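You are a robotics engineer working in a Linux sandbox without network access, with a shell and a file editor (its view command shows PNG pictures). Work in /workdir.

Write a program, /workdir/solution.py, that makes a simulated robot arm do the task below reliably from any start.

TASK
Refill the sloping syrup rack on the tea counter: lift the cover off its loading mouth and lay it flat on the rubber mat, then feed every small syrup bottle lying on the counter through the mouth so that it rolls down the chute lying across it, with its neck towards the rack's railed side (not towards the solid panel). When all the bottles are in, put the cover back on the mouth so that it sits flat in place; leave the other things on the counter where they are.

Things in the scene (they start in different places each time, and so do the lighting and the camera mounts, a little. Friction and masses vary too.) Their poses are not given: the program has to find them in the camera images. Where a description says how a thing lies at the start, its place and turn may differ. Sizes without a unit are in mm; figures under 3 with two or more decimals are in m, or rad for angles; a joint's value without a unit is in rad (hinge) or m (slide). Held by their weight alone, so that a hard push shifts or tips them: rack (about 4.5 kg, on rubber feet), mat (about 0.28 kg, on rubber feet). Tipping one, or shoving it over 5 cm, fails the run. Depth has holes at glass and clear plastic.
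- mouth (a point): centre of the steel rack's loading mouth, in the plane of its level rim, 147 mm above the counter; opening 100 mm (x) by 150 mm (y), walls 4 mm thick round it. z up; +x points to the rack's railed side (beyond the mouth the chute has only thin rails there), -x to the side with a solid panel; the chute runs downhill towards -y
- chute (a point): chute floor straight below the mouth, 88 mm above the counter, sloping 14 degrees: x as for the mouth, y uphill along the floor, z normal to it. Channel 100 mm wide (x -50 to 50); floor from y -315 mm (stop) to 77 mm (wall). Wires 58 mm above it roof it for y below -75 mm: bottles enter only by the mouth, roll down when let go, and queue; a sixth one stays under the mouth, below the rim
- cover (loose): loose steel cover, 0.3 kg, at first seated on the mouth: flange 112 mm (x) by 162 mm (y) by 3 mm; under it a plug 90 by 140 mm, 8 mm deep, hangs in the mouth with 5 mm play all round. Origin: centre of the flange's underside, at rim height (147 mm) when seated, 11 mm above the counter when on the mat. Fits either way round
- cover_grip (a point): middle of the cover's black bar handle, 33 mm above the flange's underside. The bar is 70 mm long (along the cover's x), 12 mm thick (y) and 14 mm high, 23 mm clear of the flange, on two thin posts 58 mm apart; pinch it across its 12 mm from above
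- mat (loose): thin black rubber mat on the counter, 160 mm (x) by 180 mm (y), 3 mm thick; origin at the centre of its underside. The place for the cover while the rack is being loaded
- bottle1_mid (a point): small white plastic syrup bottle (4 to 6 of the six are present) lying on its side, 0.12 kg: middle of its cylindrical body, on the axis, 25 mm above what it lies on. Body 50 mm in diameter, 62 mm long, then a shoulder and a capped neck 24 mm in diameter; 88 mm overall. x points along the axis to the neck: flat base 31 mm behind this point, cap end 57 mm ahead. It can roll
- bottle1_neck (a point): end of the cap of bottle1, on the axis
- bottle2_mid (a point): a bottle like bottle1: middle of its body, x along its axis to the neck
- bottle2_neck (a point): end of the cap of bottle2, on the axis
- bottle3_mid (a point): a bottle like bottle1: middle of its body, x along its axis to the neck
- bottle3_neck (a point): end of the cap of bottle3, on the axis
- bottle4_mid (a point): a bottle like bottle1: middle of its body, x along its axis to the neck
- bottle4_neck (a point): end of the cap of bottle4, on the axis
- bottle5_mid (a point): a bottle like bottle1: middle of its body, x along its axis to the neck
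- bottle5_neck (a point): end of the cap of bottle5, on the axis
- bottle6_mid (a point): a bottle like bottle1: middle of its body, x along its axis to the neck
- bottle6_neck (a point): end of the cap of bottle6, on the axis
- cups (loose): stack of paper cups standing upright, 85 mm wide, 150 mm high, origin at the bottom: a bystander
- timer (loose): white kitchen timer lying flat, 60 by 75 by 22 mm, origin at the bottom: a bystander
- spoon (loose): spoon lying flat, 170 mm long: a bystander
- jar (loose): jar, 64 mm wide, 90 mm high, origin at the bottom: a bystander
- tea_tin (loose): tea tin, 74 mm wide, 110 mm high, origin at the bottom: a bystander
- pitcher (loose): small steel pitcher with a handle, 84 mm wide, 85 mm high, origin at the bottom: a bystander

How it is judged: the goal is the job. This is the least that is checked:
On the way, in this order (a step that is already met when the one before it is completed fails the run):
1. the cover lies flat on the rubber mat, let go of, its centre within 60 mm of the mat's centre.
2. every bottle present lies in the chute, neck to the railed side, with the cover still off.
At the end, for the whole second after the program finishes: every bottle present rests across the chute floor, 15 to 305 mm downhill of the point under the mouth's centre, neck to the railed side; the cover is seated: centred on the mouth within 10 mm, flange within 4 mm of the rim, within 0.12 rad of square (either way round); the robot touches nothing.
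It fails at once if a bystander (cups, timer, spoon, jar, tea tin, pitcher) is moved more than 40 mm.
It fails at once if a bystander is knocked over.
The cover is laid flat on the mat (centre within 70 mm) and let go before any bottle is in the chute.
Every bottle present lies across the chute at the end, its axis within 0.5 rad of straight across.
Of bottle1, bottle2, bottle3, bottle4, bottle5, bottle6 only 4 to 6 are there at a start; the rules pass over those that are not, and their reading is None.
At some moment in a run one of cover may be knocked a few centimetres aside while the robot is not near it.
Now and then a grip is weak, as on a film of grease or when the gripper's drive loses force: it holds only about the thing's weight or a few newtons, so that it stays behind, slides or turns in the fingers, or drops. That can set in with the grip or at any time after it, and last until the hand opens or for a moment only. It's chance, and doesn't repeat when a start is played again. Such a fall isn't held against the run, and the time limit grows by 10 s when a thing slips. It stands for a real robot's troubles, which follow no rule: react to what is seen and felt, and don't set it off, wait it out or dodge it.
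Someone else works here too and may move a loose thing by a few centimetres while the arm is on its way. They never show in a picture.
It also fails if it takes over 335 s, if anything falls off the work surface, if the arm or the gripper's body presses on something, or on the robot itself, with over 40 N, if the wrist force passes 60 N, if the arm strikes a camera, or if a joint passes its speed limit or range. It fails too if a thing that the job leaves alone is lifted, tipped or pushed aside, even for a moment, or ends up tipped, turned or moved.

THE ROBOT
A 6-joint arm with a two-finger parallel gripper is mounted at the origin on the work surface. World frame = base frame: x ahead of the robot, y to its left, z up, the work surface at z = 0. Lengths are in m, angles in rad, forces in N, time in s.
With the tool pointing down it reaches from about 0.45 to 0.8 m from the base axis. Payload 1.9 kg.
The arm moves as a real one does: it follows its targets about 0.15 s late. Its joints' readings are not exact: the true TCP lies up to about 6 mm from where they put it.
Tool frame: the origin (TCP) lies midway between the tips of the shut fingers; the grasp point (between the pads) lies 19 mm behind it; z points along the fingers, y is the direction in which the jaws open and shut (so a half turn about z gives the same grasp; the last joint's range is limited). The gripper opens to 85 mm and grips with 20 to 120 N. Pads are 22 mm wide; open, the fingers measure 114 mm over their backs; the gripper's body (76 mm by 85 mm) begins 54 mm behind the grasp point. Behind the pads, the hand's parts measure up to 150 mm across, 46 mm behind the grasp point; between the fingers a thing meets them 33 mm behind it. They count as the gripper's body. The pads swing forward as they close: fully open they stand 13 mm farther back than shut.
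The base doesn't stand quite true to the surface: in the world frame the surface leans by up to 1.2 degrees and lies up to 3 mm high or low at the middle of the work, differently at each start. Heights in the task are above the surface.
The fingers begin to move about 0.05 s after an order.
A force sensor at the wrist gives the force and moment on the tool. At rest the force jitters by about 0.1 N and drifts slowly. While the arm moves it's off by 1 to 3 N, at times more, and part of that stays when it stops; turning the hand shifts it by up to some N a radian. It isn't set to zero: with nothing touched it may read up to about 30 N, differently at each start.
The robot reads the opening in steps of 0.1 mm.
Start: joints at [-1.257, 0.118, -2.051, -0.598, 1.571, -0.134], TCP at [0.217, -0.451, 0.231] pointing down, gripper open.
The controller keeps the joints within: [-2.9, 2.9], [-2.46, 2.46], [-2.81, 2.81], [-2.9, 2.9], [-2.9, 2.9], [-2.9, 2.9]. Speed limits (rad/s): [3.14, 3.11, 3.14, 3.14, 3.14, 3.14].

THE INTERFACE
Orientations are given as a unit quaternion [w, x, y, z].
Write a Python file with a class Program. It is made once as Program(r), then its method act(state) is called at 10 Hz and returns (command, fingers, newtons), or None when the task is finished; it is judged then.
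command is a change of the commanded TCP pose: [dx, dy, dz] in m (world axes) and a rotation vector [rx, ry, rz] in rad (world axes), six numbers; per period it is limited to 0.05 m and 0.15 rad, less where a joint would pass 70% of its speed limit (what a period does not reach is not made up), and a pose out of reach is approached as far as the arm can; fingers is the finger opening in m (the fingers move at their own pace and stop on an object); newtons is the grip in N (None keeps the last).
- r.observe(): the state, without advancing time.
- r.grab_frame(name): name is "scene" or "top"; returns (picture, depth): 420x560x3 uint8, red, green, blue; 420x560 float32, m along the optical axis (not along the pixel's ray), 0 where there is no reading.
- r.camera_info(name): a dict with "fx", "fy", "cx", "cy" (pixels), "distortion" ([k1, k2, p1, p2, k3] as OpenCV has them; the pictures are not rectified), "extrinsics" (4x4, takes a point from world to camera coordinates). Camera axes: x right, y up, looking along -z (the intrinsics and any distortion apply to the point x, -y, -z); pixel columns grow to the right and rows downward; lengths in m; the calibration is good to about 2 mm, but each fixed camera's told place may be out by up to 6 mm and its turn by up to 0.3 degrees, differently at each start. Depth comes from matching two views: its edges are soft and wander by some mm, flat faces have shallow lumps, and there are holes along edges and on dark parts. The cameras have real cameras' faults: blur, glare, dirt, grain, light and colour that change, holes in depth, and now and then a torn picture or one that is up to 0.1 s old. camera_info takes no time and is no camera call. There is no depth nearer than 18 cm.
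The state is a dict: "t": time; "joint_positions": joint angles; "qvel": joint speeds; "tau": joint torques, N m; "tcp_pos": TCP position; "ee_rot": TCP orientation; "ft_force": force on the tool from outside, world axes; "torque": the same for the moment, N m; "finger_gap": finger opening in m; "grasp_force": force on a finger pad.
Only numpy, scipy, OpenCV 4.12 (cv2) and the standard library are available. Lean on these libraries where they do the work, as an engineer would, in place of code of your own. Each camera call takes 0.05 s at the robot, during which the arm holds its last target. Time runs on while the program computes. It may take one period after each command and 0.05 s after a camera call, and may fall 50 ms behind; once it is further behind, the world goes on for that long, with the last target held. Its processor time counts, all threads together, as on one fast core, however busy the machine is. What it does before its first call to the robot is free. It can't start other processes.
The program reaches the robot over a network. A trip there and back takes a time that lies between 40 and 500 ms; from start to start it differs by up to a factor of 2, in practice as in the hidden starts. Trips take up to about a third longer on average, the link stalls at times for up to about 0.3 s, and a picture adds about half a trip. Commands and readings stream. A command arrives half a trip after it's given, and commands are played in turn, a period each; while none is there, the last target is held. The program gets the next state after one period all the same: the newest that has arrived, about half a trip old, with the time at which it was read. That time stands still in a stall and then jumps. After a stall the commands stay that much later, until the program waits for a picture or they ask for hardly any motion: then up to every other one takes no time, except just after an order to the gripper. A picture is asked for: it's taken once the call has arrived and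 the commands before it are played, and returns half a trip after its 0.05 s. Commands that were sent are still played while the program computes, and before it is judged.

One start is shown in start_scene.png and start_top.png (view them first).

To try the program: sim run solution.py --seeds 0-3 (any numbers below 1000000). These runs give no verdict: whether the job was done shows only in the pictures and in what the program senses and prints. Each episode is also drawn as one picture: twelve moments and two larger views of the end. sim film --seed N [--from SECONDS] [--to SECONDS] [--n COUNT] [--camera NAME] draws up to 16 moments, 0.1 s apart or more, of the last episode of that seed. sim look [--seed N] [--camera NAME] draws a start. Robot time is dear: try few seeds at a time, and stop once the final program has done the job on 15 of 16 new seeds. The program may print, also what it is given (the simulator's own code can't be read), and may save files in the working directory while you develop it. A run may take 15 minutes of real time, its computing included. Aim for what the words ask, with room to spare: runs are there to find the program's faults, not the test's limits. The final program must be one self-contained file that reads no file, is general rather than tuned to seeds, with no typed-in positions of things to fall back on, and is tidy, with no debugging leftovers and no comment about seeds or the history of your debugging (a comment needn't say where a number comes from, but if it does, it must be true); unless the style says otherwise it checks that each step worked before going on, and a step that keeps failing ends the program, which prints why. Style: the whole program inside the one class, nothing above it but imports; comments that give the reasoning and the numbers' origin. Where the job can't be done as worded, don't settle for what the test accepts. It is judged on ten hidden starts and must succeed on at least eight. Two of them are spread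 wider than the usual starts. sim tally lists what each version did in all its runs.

View /workdir/start_scene.png

View /workdir/start_top.png

```bash
cd /workdir; ls -la; sim --help; nproc; python3 -c "import numpy,scipy,cv2;print(numpy.__version__,scipy.__version__,cv2.__version__)"; python3 -c "import matplotlib"
```

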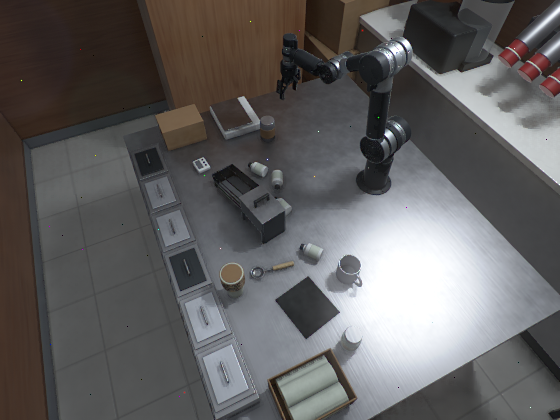

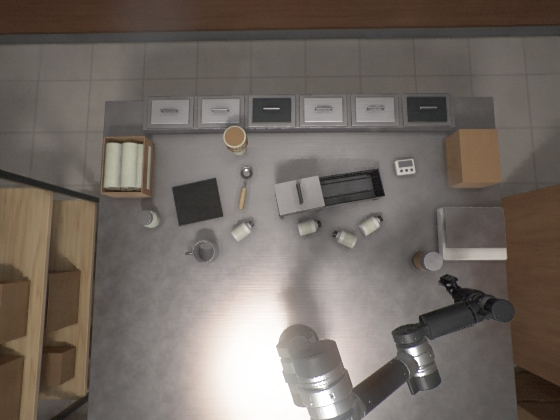

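```text
total 564
drwxr-xr-x  3 agent agent   4096 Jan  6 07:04 .
drwxr-xr-x 23 root  root    4096 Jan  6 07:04 ..
drwxr-xr-x  2 agent agent   4096 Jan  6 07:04 pics
-rw-r--r--  1 agent agent 284190 Jan  1  1970 start_scene.png
-rw-r--r--  1 agent agent 276051 Jan  1  1970 start_top.png
usage: sim [-h] {run,look,film,tally} ...

positional arguments:
  {run,look,film,tally}

options:
  -h, --help            show this help message and exit
4
2.3.5 1.16.1 4.12.0
Traceback (most recent call last):
  File "<string>", line 1, in <module>
    import matplotlib
ModuleNotFoundError: No module named 'matplotlib'
```

```bash
cd /workdir; for c in run look film tally; do sim $c --help; done; ls pics; sim tally
```

```text
usage: sim run [-h] [--seeds SEEDS] [--film] program

positional arguments:
  program

options:
  -h, --help     show this help message and exit
  --seeds SEEDS
  --film
usage: sim look [-h] [--seed SEED] [--camera CAMERA]

options:
  -h, --help       show this help message and exit
  --seed SEED
  --camera CAMERA
usage: sim film [-h] [--seed SEED] [--from START] [--to STOP] [--n N]
                [--camera CAMERA]

options:
  -h, --help       show this help message and exit
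  --seed SEED
  --from START
  --to STOP
  --n N
  --camera CAMERA
usage: sim tally [-h] [program]

positional arguments:
  program

options:
  -h, --help  show this help message and exit
no runs yet
```

```bash
cd /workdir; mkdir -p dev data; cat > dev/cap.py <<'E'
import numpy as np, pickle, time, os
class Program:
    def __init__(s,r): s.r=r
    def act(s,st):
        r=s.r; D={'st':st}
        for c in ('top','scene'):
            D[c+'_i']=r.camera_info(c); D[c]=[]
        for k in range(4):
            for c in ('top','scene'):
                D[c].append(r.grab_frame(c)); print(c,r.observe()['t'])
        n=len(os.listdir('/workdir/data'))
        pickle.dump(D,open('/workdir/data/cap%02d_%d.pkl'%(n,int(time.time()*1000)%100000),'wb'))
        print(st, D['top_i'],D['scene_i'])
        return None
E
sim run dev/cap.py --seeds 0-7; ls data pics
```

```text
seed 0: ran (3.92 s)
  peaks (forces smoothed over 0.04 s; joint_speed as a share of its limit): {'wrist_N': 0.02, 'joint_speed': 0.0}
  printed:
    top 0.2167
    scene 0.5583
    top 0.875
    scene 1.1667
    top 1.5417
    scene 1.8417
    top 2.175
    scene 2.5333
    {'t': 0.0, 'joint_positions': array([-1.25699969,  0.11820067, -2.05138296, -0.59755834,  1.57080071,
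           -0.1340106 ]), 'qvel': array([ 0.00130218, -0.00076457, -0.00241983, -0.0003329 , -0.00229144,
           -0.00015235]), 'tau': array([-9.95243150e-02, -1.84755870e+01,  1.52881185e+01, -4.41659091e+00,
           -5.18797813e-03,  4.97732207e-03]), 'tcp_pos': array([ 0.21643097, -0.45045002,  0.23078564]), 'ee_rot': array([-3.95427920e-04,  8.46460121e-01, -5.32451768e-01, -4.70354296e-04]), 'ft_force': array([  4.73769999,   9.12218998, -15.28070945]), 'torque': array([ 0.28933165, -0.01625407,  0.08079123]), 'grasp_force': 0.0, 'finger_gap': 0.08542799999999999} {'fx': 344.40875, 'fy': 343.95374999999996, 'cx': 277.53999999999996, 'cy': 210.83, 'distortion': array([-0.04968,  0.05976, -0.0006 ,  0.00123, -0.02101]), 'extrinsics': array([[ 0.01105202, -0.99987504, -0.01130299,  0.0484164 ],
           [ 0.99389677,  0.00974378,  0.10988295, -0.50222425],
           [-0.10975908, -0.01244844,  0.99388026, -1.28473989],
           [ 0.        ,  0.        ,  0.        ,  1.        ]])} {'fx': 372.05875, 'fy': 372.05875, 'cx': 277.77625, 'cy': 208.594375, 'distortion': array([0., 0., 0., 0., 0.]), 'extrinsics': array([[-0.88313997,  0.46896109,  0.01180231,  0.3993646 ],
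           [-0.3819539 , -0.73344068,  0.56229528,  0.15334502],
           [ 0.2723509 ,  0.4920775 ,  0.8268523 , -1.71409803],
           [ 0.        ,  0.        ,  0.        ,  1.        ]])}
seed 1: ran (3.98 s)
  peaks (forces smoothed over 0.04 s; joint_speed as a share of its limit): {'wrist_N': 0.02, 'joint_speed': 0.0}
  printed:
    top 0.225
    scene 0.6083
    top 0.9167
    scene 1.275
    top 1.5917
    scene 1.9167
    top 2.275
    scene 2.575
    {'t': 0.0, 'joint_positions': array([-1.25701127,  0.11820714, -2.05138858, -0.59756378,  1.5707976 ,
           -0.13399751]), 'qvel': array([-0.00041713,  0.00054799, -0.00221846,  0.00053452,  0.00318299,
            0.00234156]), 'tau': array([ 2.99822684e-01, -2.52297559e+01,  1.52394734e+01, -4.40903754e+00,
            2.56301014e-02,  1.15914970e-02]), 'tcp_pos': array([ 0.21642474, -0.45045163,  0.23078105]), 'ee_rot': array([-3.96361588e-04,  8.46453553e-01, -5.32462206e-01, -4.73899639e-04]), 'ft_force': array([ 1.36295688, -8.68480641, -3.94002343]), 'torque': array([0.0290341 , 0.008868  , 0.00170361]), 'grasp_force': 0.0, 'finger_gap': 0.08542799999999999} {'fx': 344.40875, 'fy': 343.95374999999996, 'cx': 277.53999999999996, 'cy': 210.83, 'distortion': array([-0.04968,  0.05976, -0.0006 ,  0.00123, -0.02101]), 'extrinsics': array([[ 0.01468234, -0.99957337,  0.02524905,  0.03550104],
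           [ 0.99514461,  0.01706579,  0.09693276, -0.50503014],
           [-0.0973223 ,  0.02370326,  0.99497062, -1.27217029],
           [ 0.        ,  0.        ,  0.        ,  1.        ]])} {'fx': 372.05875, 'fy': 372.05875, 'cx': 277.77625, 'cy': 208.594375, 'distortion': array([0., 0., 0., 0., 0.]), 'extrinsics': array([[-8.97410277e-01,  4.41194420e-01,  1.50968732e-03,
             4.35506569e-01],
           [-3.60286828e-01, -7.34806852e-01,  5.74675814e-01,
             1.57999436e-01],
           [ 2.54653091e-01,  5.15176061e-01,  8.18379759e-01,
            -1.71126862e+00],
           [ 0.00000000e+00,  0.00000000e+00,  0.00000000e+00,
             1.00000000e+00]])}
seed 2: ran (3.39 s)
  peaks (forces smoothed over 0.04 s; joint_speed as a share of its limit): {'wrist_N': 0.02, 'joint_speed': 0.0}
  printed:
    top 0.25
    scene 0.4917
    top 0.7583
    scene 1.0167
    top 1.2667
    scene 1.5083
    top 1.7917
    scene 2.0167
    {'t': 0.0, 'joint_positions': array([-1.25698388,  0.11820247, -2.05138709, -0.59755881,  1.57079776,
           -0.13399336]), 'qvel': array([-0.00103515, -0.00122848,  0.00134065,  0.00084611,  0.00163202,
           -0.00210727]), 'tau': array([-1.92228735e-01, -2.50040263e+01,  1.52988658e+01, -4.41783427e+00,
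           -8.23654615e-03, -8.97501073e-03]), 'tcp_pos': array([ 0.21643699, -0.45044532,  0.23078297]), 'ee_rot': array([-3.96037624e-04,  8.46459740e-01, -5.32452371e-01, -4.73400221e-04]), 'ft_force': array([ -0.35407958,  -3.31902481, -13.1103932 ]), 'torque': array([ 0.09572375, -0.19032064,  0.04668628]), 'grasp_force': 0.0, 'finger_gap': 0.08542799999999999} {'fx': 344.40875, 'fy': 343.95374999999996, 'cx': 277.53999999999996, 'cy': 210.83, 'distortion': array([-0.04968,  0.05976, -0.0006 ,  0.00123, -0.02101]), 'extrinsics': array([[ 0.00247144, -0.99906684, -0.04312008,  0.08162358],
           [ 0.99381966, -0.00233157,  0.11098222, -0.49305481],
           [-0.11097919, -0.04312787,  0.9928865 , -1.26250552],
           [ 0.        ,  0.        ,  0.        ,  1.        ]])} {'fx': 372.05875, 'fy': 372.05875, 'cx': 277.77625, 'cy': 208.594375, 'distortion': array([0., 0., 0., 0., 0.]), 'extrinsics': array([[-0.90826126,  0.41813776,  0.01490997,  0.41736125],
           [-0.33851777, -0.75532365,  0.56115229,  0.14248067],
           [ 0.24590081,  0.5046256 ,  0.82757827, -1.70075759],
           [ 0.        ,  0.        ,  0.        ,  1.        ]])}
seed 3: ran (3.71 s)
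  peaks (forces smoothed over 0.04 s; joint_speed as a share of its limit): {'wrist_N': 0.02, 'joint_speed': 0.0}
  printed:
    top 0.2167
    scene 0.525
    top 0.825
    scene 1.1167
    top 1.3917
    scene 1.7083
    top 2.0
    scene 2.325
    {'t': 0.0, 'joint_positions': array([-1.25698154,  0.1182084 , -2.05138321, -0.5975606 ,  1.57081328,
           -0.13400012]), 'qvel': array([-1.14610054e-03,  1.43295927e-03, -7.41901936e-05,  1.28720910e-03,
           -6.37763131e-04, -1.09127814e-03]), 'tau': array([-3.77444253e-01, -2.53801103e+01,  1.84105606e+01, -4.39212933e+00,
           -1.40313690e-02, -1.76615003e-03]), 'tcp_pos': array([ 0.21644187, -0.45044537,  0.23078218]), 'ee_rot': array([-4.02079993e-04,  8.46462161e-01, -5.32448522e-01, -4.68526149e-04]), 'ft_force': array([ 4.30218437, -0.0164649 ,  0.40339818]), 'torque': array([-0.00936159, -0.05461533,  0.0393392 ]), 'grasp_force': 0.0, 'finger_gap': 0.08542799999999999} {'fx': 344.40875, 'fy': 343.95374999999996, 'cx': 277.53999999999996, 'cy': 210.83, 'distortion': array([-0.04968,  0.05976, -0.0006 ,  0.00123, -0.02101]), 'extrinsics': array([[ 0.01505789, -0.99983673, -0.00998898,  0.04093417],
           [ 0.99570795,  0.01408183,  0.09147343, -0.47817302],
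           [-0.09131783, -0.01132351,  0.99575742, -1.30257018],
           [ 0.        ,  0.        ,  0.        ,  1.        ]])} {'fx': 372.05875, 'fy': 372.05875, 'cx': 277.77625, 'cy': 208.594375, 'distortion': array([0., 0., 0., 0., 0.]), 'extrinsics': array([[-0.90101501,  0.43341028, -0.01809656,  0.4341625 ],
           [-0.36323334, -0.73100478,  0.57766214,  0.128991  ],
           [ 0.23713604,  0.52705553,  0.81607534, -1.69944714],
           [ 0.        ,  0.        ,  0.        ,  1.        ]])}
seed 4: ran (4.65 s)
  peaks (forces smoothed over 0.04 s; joint_speed as a share of its limit): {'wrist_N': 0.02, 'joint_speed': 0.0}
  printed:
    top 0.3167
    scene 0.7083
    top 1.1
    scene 1.55
    top 2.0
    scene 2.3583
    top 2.8167
    scene 3.2417
    {'t': 0.0, 'joint_positions': array([-1.25700792,  0.11820969, -2.05137765, -0.59755611,  1.57079968,
           -0.13400058]), 'qvel': array([-0.00024903,  0.00086806, -0.0011177 , -0.00037309, -0.00115557,
            0.00048786]), 'tau': array([ 2.44120385e-01, -2.53625748e+01,  1.84023206e+01, -4.40277890e+00,
           -1.44343095e-03, -6.76065853e-03]), 'tcp_pos': array([ 0.21642744, -0.45045307,  0.2307831 ]), 'ee_rot': array([-3.96933874e-04,  8.46455263e-01, -5.32459488e-01, -4.72964161e-04]), 'ft_force': array([-10.70811344,  -0.89636341,  -3.23860763]), 'torque': array([-0.04329381,  0.29166099,  0.07446163]), 'grasp_force': 0.0, 'finger_gap': 0.08542799999999999} {'fx': 344.40875, 'fy': 343.95374999999996, 'cx': 277.53999999999996, 'cy': 210.83, 'distortion': array([-0.04968,  0.05976, -0.0006 ,  0.00123, -0.02101]), 'extrinsics': array([[-2.72388698e-02, -9.99628757e-01,  6.26766411e-04,
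             5.81029190e-02],
           [ 9.94853817e-01, -2.70475350e-02,  9.76438071e-02,
            -5.16455831e-01],
           [-9.75906050e-02,  3.28324791e-03,  9.95221229e-01,
            -1.29583247e+00],
           [ 0.00000000e+00,  0.00000000e+00,  0.00000000e+00,
             1.00000000e+00]])} {'fx': 372.05875, 'fy': 372.05875, 'cx': 277.77625, 'cy': 208.594375, 'distortion': array([0., 0., 0., 0., 0.]), 'extrinsics': array([[-0.88096957,  0.47256775,  0.02392351,  0.38676286],
           [-0.36351125, -0.70829844,  0.60512221,  0.1120516 ],
           [ 0.30290623,  0.52439779,  0.79577307, -1.73161468],
           [ 0.        ,  0.        ,  0.        ,  1.        ]])}
seed 5: ran (4.51 s)
  peaks (forces smoothed over 0.04 s; joint_speed as a share of its limit): {'wrist_N': 0.01, 'joint_speed': 0.0}
  printed:
    top 0.4583
    scene 0.825
    top 1.1917
    scene 1.55
    top 1.95
    scene 2.3333
    top 2.7417
    scene 3.075
    {'t': 0.0, 'joint_positions': array([-1.25698931,  0.11819485, -2.05139045, -0.59756666,  1.57080474,
           -0.13400686]), 'qvel': array([ 7.70692673e-04,  2.89923911e-03, -8.15280260e-04, -2.52391634e-03,
            5.57787661e-04, -5.28175780e-05]), 'tau': array([-1.70436362e-01, -2.49135501e+01,  1.53168861e+01, -4.41119049e+00,
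           -2.02861078e-02,  5.80122325e-03]), 'tcp_pos': array([ 0.21643625, -0.45044669,  0.2307869 ]), 'ee_rot': array([-3.94838474e-04,  8.46461891e-01, -5.32448958e-01, -4.66508283e-04]), 'ft_force': array([  2.09424801, -10.73199093,  -2.09597654]), 'torque': array([-0.74385547, -0.09068297, -0.2867136 ]), 'grasp_force': 0.0, 'finger_gap': 0.08542799999999999} {'fx': 344.40875, 'fy': 343.95374999999996, 'cx': 277.53999999999996, 'cy': 210.83, 'distortion': array([-0.04968,  0.05976, -0.0006 ,  0.00123, -0.02101]), 'extrinsics': array([[-0.00690415, -0.99990908, -0.01158301,  0.04683297],
           [ 0.99490271, -0.008034  ,  0.10051889, -0.49369937],
           [-0.1006028 , -0.01082997,  0.99486772, -1.29875811],
           [ 0.        ,  0.        ,  0.        ,  1.        ]])} {'fx': 372.05875, 'fy': 372.05875, 'cx': 277.77625, 'cy': 208.594375, 'distortion': array([0., 0., 0., 0., 0.]), 'extrinsics': array([[-0.89515853,  0.44566022,  0.00884142,  0.4367894 ],
           [-0.35933083, -0.73320944,  0.57730864,  0.12884283],
           [ 0.26376611,  0.51360576,  0.81647814, -1.71745713],
           [ 0.        ,  0.        ,  0.        ,  1.        ]])}
seed 6: ran (4.13 s)
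  peaks (forces smoothed over 0.04 s; joint_speed as a share of its limit): {'wrist_N': 0.02, 'joint_speed': 0.0}
  printed:
    top 0.2417
    scene 0.5583
    top 0.875
    scene 1.4167
    top 1.7333
    scene 2.0667
    top 2.3917
    scene 2.7083
    {'t': 0.0, 'joint_positions': array([-1.25701291,  0.11819923, -2.05138876, -0.59756171,  1.57079131,
           -0.13399422]), 'qvel': array([-0.00150926,  0.00220406,  0.00059956, -0.00153099, -0.00095387,
            0.00073219]), 'tau': array([ 2.01974544e-01, -2.51489685e+01,  1.52611987e+01, -4.39745432e+00,
            2.18102020e-02,  5.57223574e-03]), 'tcp_pos': array([ 0.21642258, -0.45045215,  0.23078444]), 'ee_rot': array([-3.92134096e-04,  8.46452245e-01, -5.32464288e-01, -4.73743254e-04]), 'ft_force': array([-4.76851293, 12.13417312,  1.35210412]), 'torque': array([ 0.37012748,  0.18235295, -0.3836966 ]), 'grasp_force': 0.0, 'finger_gap': 0.08542799999999999} {'fx': 344.40875, 'fy': 343.95374999999996, 'cx': 277.53999999999996, 'cy': 210.83, 'distortion': array([-0.04968,  0.05976, -0.0006 ,  0.00123, -0.02101]), 'extrinsics': array([[ 0.01856898, -0.99978554,  0.00916834,  0.03325852],
           [ 0.99336746,  0.01948895,  0.11331937, -0.51835298],
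           [-0.11347375,  0.00700331,  0.99351631, -1.26411935],
           [ 0.        ,  0.        ,  0.        ,  1.        ]])} {'fx': 372.05875, 'fy': 372.05875, 'cx': 277.77625, 'cy': 208.594375, 'distortion': array([0., 0., 0., 0., 0.]), 'extrinsics': array([[-0.88969146,  0.45600853,  0.02247948,  0.40184837],
           [-0.3593862 , -0.72984418,  0.58152303,  0.14401413],
           [ 0.28158599,  0.50929726,  0.8132193 , -1.73744907],
           [ 0.        ,  0.        ,  0.        ,  1.        ]])}
seed 7: ran (3.76 s)
  peaks (forces smoothed over 0.04 s; joint_speed as a share of its limit): {'wrist_N': 0.02, 'joint_speed': 0.0}
  printed:
    top 0.2
    scene 0.525
    top 0.8
    scene 1.1
    top 1.5
    scene 1.7583
    top 2.0917
    scene 2.375
    {'t': 0.0, 'joint_positions': array([-1.25698926,  0.11820231, -2.05139183, -0.59756901,  1.5708059 ,
           -0.13400521]), 'qvel': array([-0.00099195,  0.00018376,  0.00011858, -0.00072263,  0.00208821,
           -0.00154522]), 'tau': array([-3.15368934e-01, -2.49842489e+01,  1.52915119e+01, -4.38974025e+00,
           -2.34116469e-02, -1.72660722e-02]), 'tcp_pos': array([ 0.21643644, -0.45044636,  0.23078309]), 'ee_rot': array([-3.97360316e-04,  8.46461464e-01, -5.32449634e-01, -4.68626081e-04]), 'ft_force': array([ 2.54915081, -8.52298079,  0.94570418]), 'torque': array([-0.19343731, -0.07240427, -0.0970702 ]), 'grasp_force': 0.0, 'finger_gap': 0.08542799999999999} {'fx': 344.40875, 'fy': 343.95374999999996, 'cx': 277.53999999999996, 'cy': 210.83, 'distortion': array([-0.04968,  0.05976, -0.0006 ,  0.00123, -0.02101]), 'extrinsics': array([[ 0.02990363, -0.99915429, -0.028222  ,  0.05797374],
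           [ 0.99036551,  0.02579763,  0.13605381, -0.5062179 ],
           [-0.13521069, -0.03201859,  0.99029939, -1.26180763],
           [ 0.        ,  0.        ,  0.        ,  1.        ]])} {'fx': 372.05875, 'fy': 372.05875, 'cx': 277.77625, 'cy': 208.594375, 'distortion': array([0., 0., 0., 0., 0.]), 'extrinsics': array([[-0.8904452 ,  0.45488787, -0.01357801,  0.41659808],
           [-0.38390274, -0.73480031,  0.5591844 ,  0.15644861],
           [ 0.24438908,  0.5031357 ,  0.82893211, -1.67602257],
           [ 0.        ,  0.        ,  0.        ,  1.        ]])}
8 run
data:
cap00_91343.pkl
cap01_92448.pkl
cap02_92535.pkl
cap03_92568.pkl
cap04_2944.pkl
cap05_3205.pkl
cap06_3690.pkl
cap07_3932.pkl

pics:
```

```bash
cd /workdir; cat > dev/lib.py <<'E'
import numpy as np, cv2, pickle, glob
def rays(ci):
    K=np.array([[ci['fx'],0,ci['cx']],[0,ci['fy'],ci['cy']],[0,0,1]])
    u,v=np.meshgrid(np.arange(560.),np.arange(420.))
    n=cv2.undistortPoints(np.stack([u,v],-1).reshape(-1,1,2),K,np.asarray(ci['distortion'],float)).reshape(420,560,2)
    T=np.linalg.inv(ci['extrinsics'])
    d=np.dstack([n[...,0],-n[...,1],-np.ones((420,560))])@T[:3,:3].T
    return T[:3,3],d
def cloud(ci,dep):
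    o,d=rays(ci); return o+d*dep[...,None]
def meddepth(fr):
    D=np.stack([f[1] for f in fr]).astype(float); D[D==0]=np.nan
    import warnings
    with warnings.catch_warnings():
        warnings.simplefilter('ignore'); return np.nanmedian(D,0)
def cmap(z,lo,hi):
    im=cv2.applyColorMap(np.clip((np.nan_to_num(z)-lo)/(hi-lo)*255,0,255).astype(np.uint8),cv2.COLORMAP_TURBO); im[~np.isfinite(z)]=0; return im
E
cat > dev/v1.py <<'E'
from lib import *
fs=sorted(glob.glob('data/cap*'))
T=[];S=[]
for f in fs:
    D=pickle.load(open(f,'rb')); print(f,D['st']['ft_force'], np.linalg.inv(D['top_i']['extrinsics'])[:3,3], np.linalg.inv(D['scene_i']['extrinsics'])[:3,3])
    T.append(cv2.resize(D['top'][0][0][90:330,90:490,::-1],None,fx=2,fy=2,interpolation=cv2.INTER_CUBIC))
cv2.imwrite('pics/t.png',np.vstack([np.hstack(T[i:i+2]) for i in range(0,8,2)]))
D=pickle.load(open(fs[0],'rb'))
rows=[]
for c,sl in (('top',np.s_[110:290,140:460]),('scene',np.s_[140:320,130:450])):
    d=D[c][0][1].copy(); d[d==0]=np.nan
    ims=[D[c][0][0][...,::-1],cmap(cloud(D[c+'_i'],d)[...,2],-.02,.19),cmap(cloud(D[c+'_i'],meddepth(D[c]))[...,2],-.02,.04)]
    rows.append(np.vstack([cv2.resize(i[sl],None,fx=3,fy=3,interpolation=cv2.INTER_NEAREST) for i in ims]))
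cv2.imwrite('pics/d.png',np.hstack(rows))
E
python3 dev/v1.py
```

View /workdir/pics/t.png

View /workdir/pics/d.png

```text
data/cap00_91343.pkl [ -0.35407958  -3.31902481 -13.1103932 ] [0.34969399 0.02594864 1.31176462] [0.84552295 0.79135033 1.32133383]
data/cap01_92448.pkl [ 4.30218437 -0.0164649   0.40339818] [0.35655641 0.03291137 1.34119293] [0.84104092 0.80182557 1.32022054]
data/cap02_92535.pkl [  4.73769999   9.12218998 -15.28070945] [0.35761209 0.03731091 1.33261075] [0.87810172 0.76865209 1.32636729]
data/cap03_92568.pkl [ 1.36295688 -8.68480641 -3.94002343] [0.37824625 0.07425921 1.31382965] [0.88353303 0.80556063 1.30901166]
data/cap04_2944.pkl [-10.70811344  -0.89636341  -3.23860763] [0.38891964 0.04836703 1.34003228] [0.9059752  0.80464923 1.30091469]
data/cap05_3205.pkl [ 2.54915081 -8.52298079  0.94570418] [0.32899724 0.03058263 1.32007633] [0.84062042 0.76871987 1.30748188]
data/cap06_3690.pkl [-4.76851293 12.13417312  1.35210412] [0.37085305 0.05220656 1.3143577 ] [0.89851907 0.80673963 1.32014625]
data/cap07_3932.pkl [  2.09424801 -10.73199093  -2.09597654] [0.36084747 0.02879681 1.3422611 ] [0.89029995 0.78190499 1.3240223 ]
```

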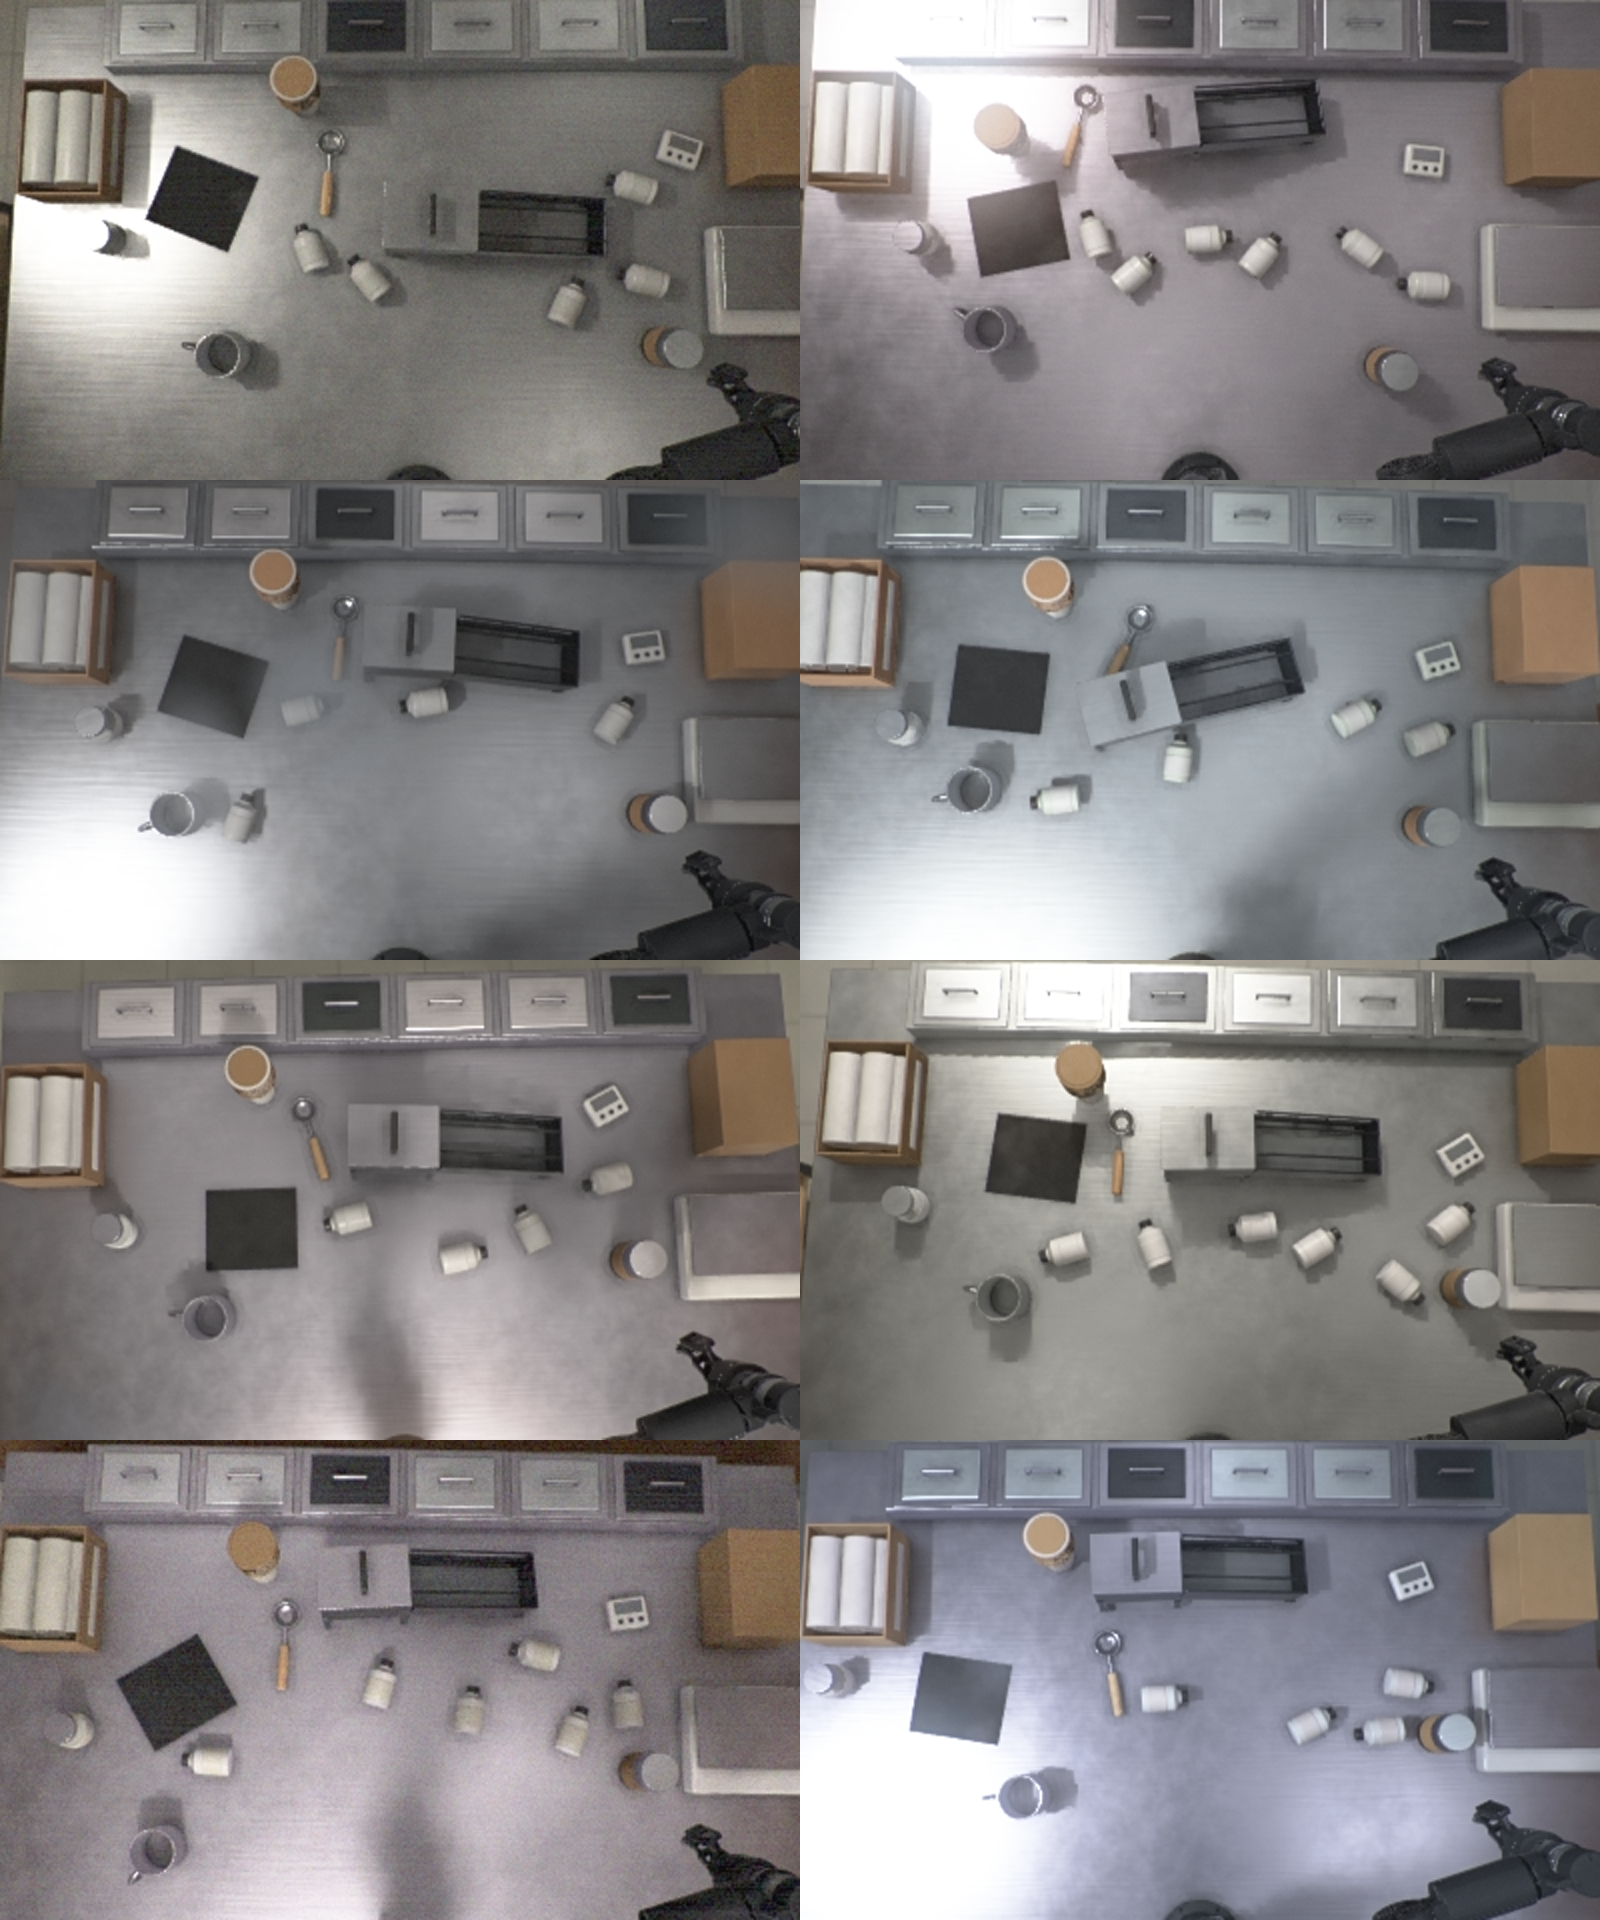

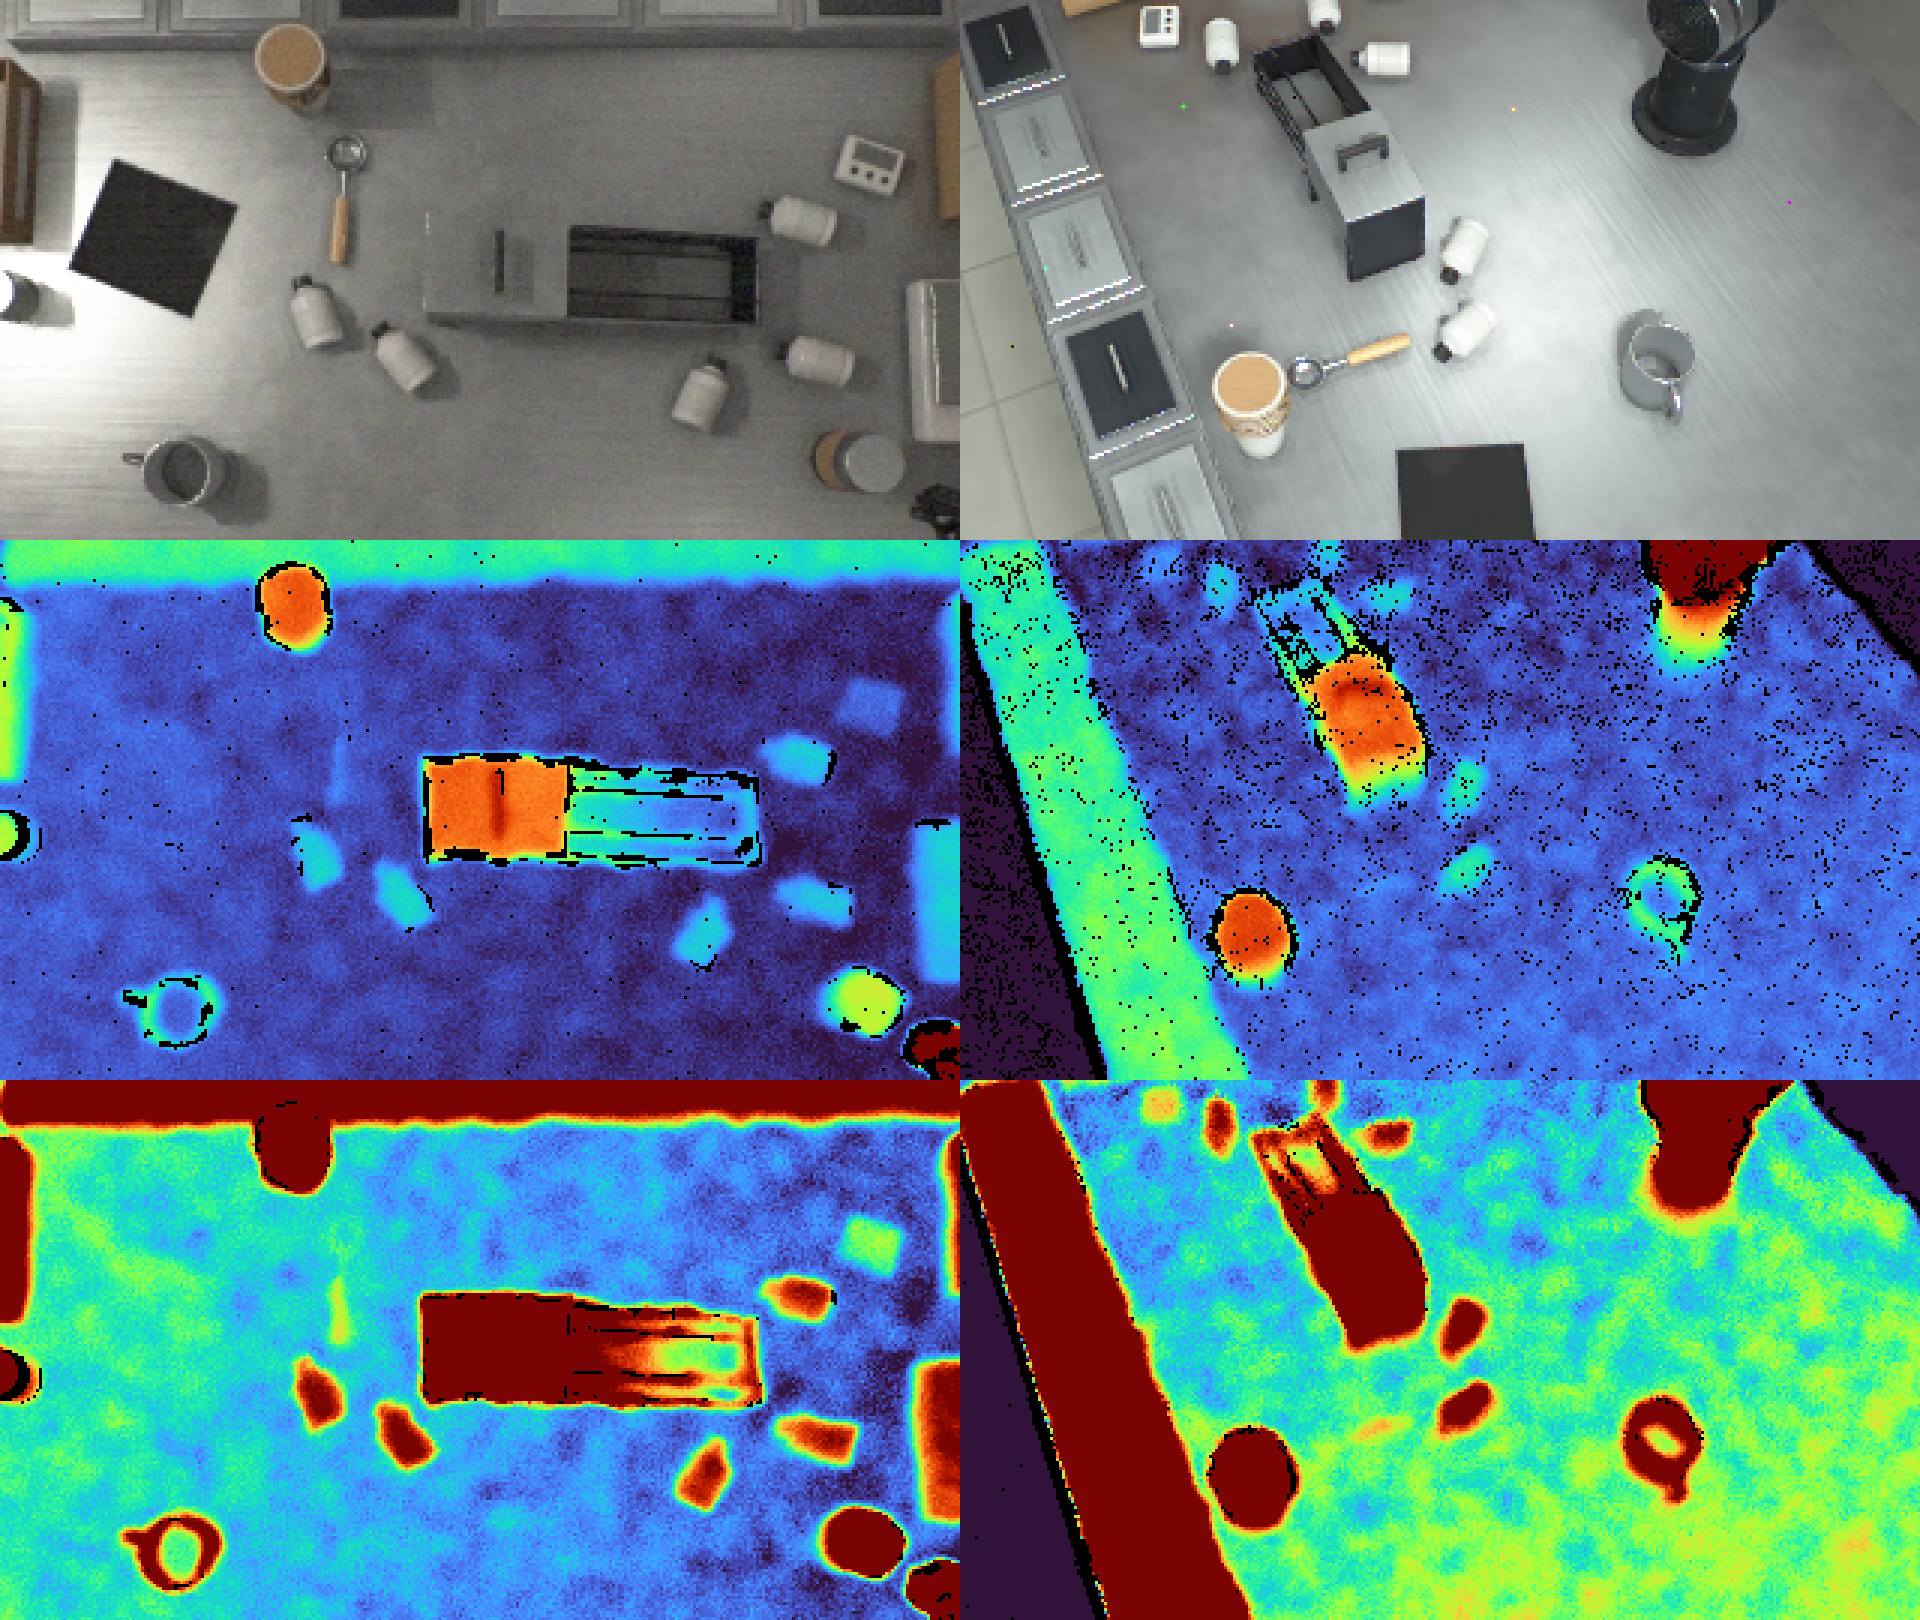

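```bash
cd /workdir; cat >> dev/lib.py <<'E'
def plane(P):
    m=np.isfinite(P[...,2])&(P[...,0]>.2)&(P[...,0]<.8)&(abs(P[...,1])<.5)&(abs(P[...,2])<.04)
    Q=P[m]; A=np.c_[Q[:,:2]-[.55,0],np.ones(len(Q))]; k=np.ones(len(Q),bool)
    for t in (.02,.012,.008,.008):
        c=np.linalg.lstsq(A[k],Q[k,2],rcond=None)[0]; k=abs(A@c-Q[:,2])<t
    return c,np.std((A@c-Q[:,2])[k])
def proj(ci,P):
    E=ci['extrinsics']; q=P@E[:3,:3].T+E[:3,3]; x=q[...,0]/-q[...,2]; y=q[...,1]/q[...,2]
    k1,k2,p1,p2,k3=ci['distortion']; r=x*x+y*y; f=1+r*(k1+r*(k2+r*k3))
    return np.stack([ci['fx']*(x*f+2*p1*x*y+p2*(r+2*x*x))+ci['cx'],ci['fy']*(y*f+p1*(r+2*y*y)+2*p2*x*y)+ci['cy']],-1)
E
cat > dev/v2.py <<'E'
from lib import *
fs=sorted(glob.glob('data/cap*'))
R=[]
for f in fs:
    D=pickle.load(open(f,'rb')); row=[]
    for c in ('top','scene'):
        P=cloud(D[c+'_i'],meddepth(D[c])); pl,s=plane(P)
        h=P[...,2]-pl[0]*(P[...,0]-.55)-pl[1]*P[...,1]-pl[2]
        m=(abs(h-.15)<.015)&(P[...,0]>.45)&(P[...,0]<.82)&(abs(P[...,1])<.2)
        n,l,st,_=cv2.connectedComponentsWithStats(m.astype(np.uint8)); m=l==1+np.argmax(st[1:,4])
        ctr=P[m].mean(0)
        print(f[5:10],c,np.round(pl*1000,1),round(s*1000,1),'cover h',np.round(np.median(h[m])*1000,1),np.round(ctr*1000,1))
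        u,v=proj(D[c+'_i'],ctr+[0,-.1,-.05]).astype(int)
        im=np.mean([x[0] for x in D[c]],0)[v-50:v+50,u-70:u+70,::-1]
        im=(255*(im/255)**.7).astype(np.uint8)
        row.append(cv2.resize(im,None,fx=6,fy=6,interpolation=cv2.INTER_CUBIC))
    R.append(np.hstack(row))
cv2.imwrite('pics/t.png',np.vstack([R[2],R[3],R[1]]))
E
python3 dev/v2.py; sim look --seed 0; ls pics
```

View /workdir/pics/t.png

```text
cap00 top [ 4.1 15.7 -6.5] 2.8 cover h 148.7 [522.5 -16.9 142. ]
cap00 scene [-0.1 16.8  0.2] 3.5 cover h 147.9 [521.3   5.6 147.9]
cap01 top [19.5  2.4  0.2] 2.8 cover h 147.4 [680.7  95.8 150.4]
cap01 scene [21.7  5.5  0.9] 3.5 cover h 147.0 [691.6 106.2 151.6]
cap02 top [-1.9 11.2  7.9] 2.7 cover h 146.0 [636.3  -2.7 153.9]
cap02 scene [-0.4 15.1 -0.2] 3.4 cover h 148.4 [639.4   6.1 148. ]
cap03 top [-16.7   4.2   0.9] 2.7 cover h 147.0 [521.3 129.1 149. ]
cap03 scene [-15.2   0.7  -4.7] 3.5 cover h 148.3 [536.5 131.6 143.4]
cap04 top [-12.9  -2.1 -10.8] 2.9 cover h 148.4 [622.    7.7 136.4]
cap04 scene [-15.9  -4.7   8.4] 3.6 cover h 147.9 [626.7  23.8 155. ]
cap05 top [13.4 15.4 -0.2] 2.7 cover h 147.9 [601.9  14.8 148.6]
cap05 scene [ 7.2 18.1 -2.2] 3.5 cover h 145.3 [602.2  25.7 144.5]
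cap06 top [-11.3   1.7  -1.7] 2.8 cover h 148.3 [684.8  70.8 145. ]
cap06 scene [-11.5   4.9   9.7] 3.5 cover h 145.8 [698.5  83.9 154.6]
cap07 top [-0.2 17.4 -2.1] 2.9 cover h 146.1 [691.7 112.1 146.3]
cap07 scene [ 0.5 15.   1.7] 3.4 cover h 146.6 [706.7 121.1 150.3]
picture: /workdir/pics/look_1.png
d.png
look_1.png
t.png
```

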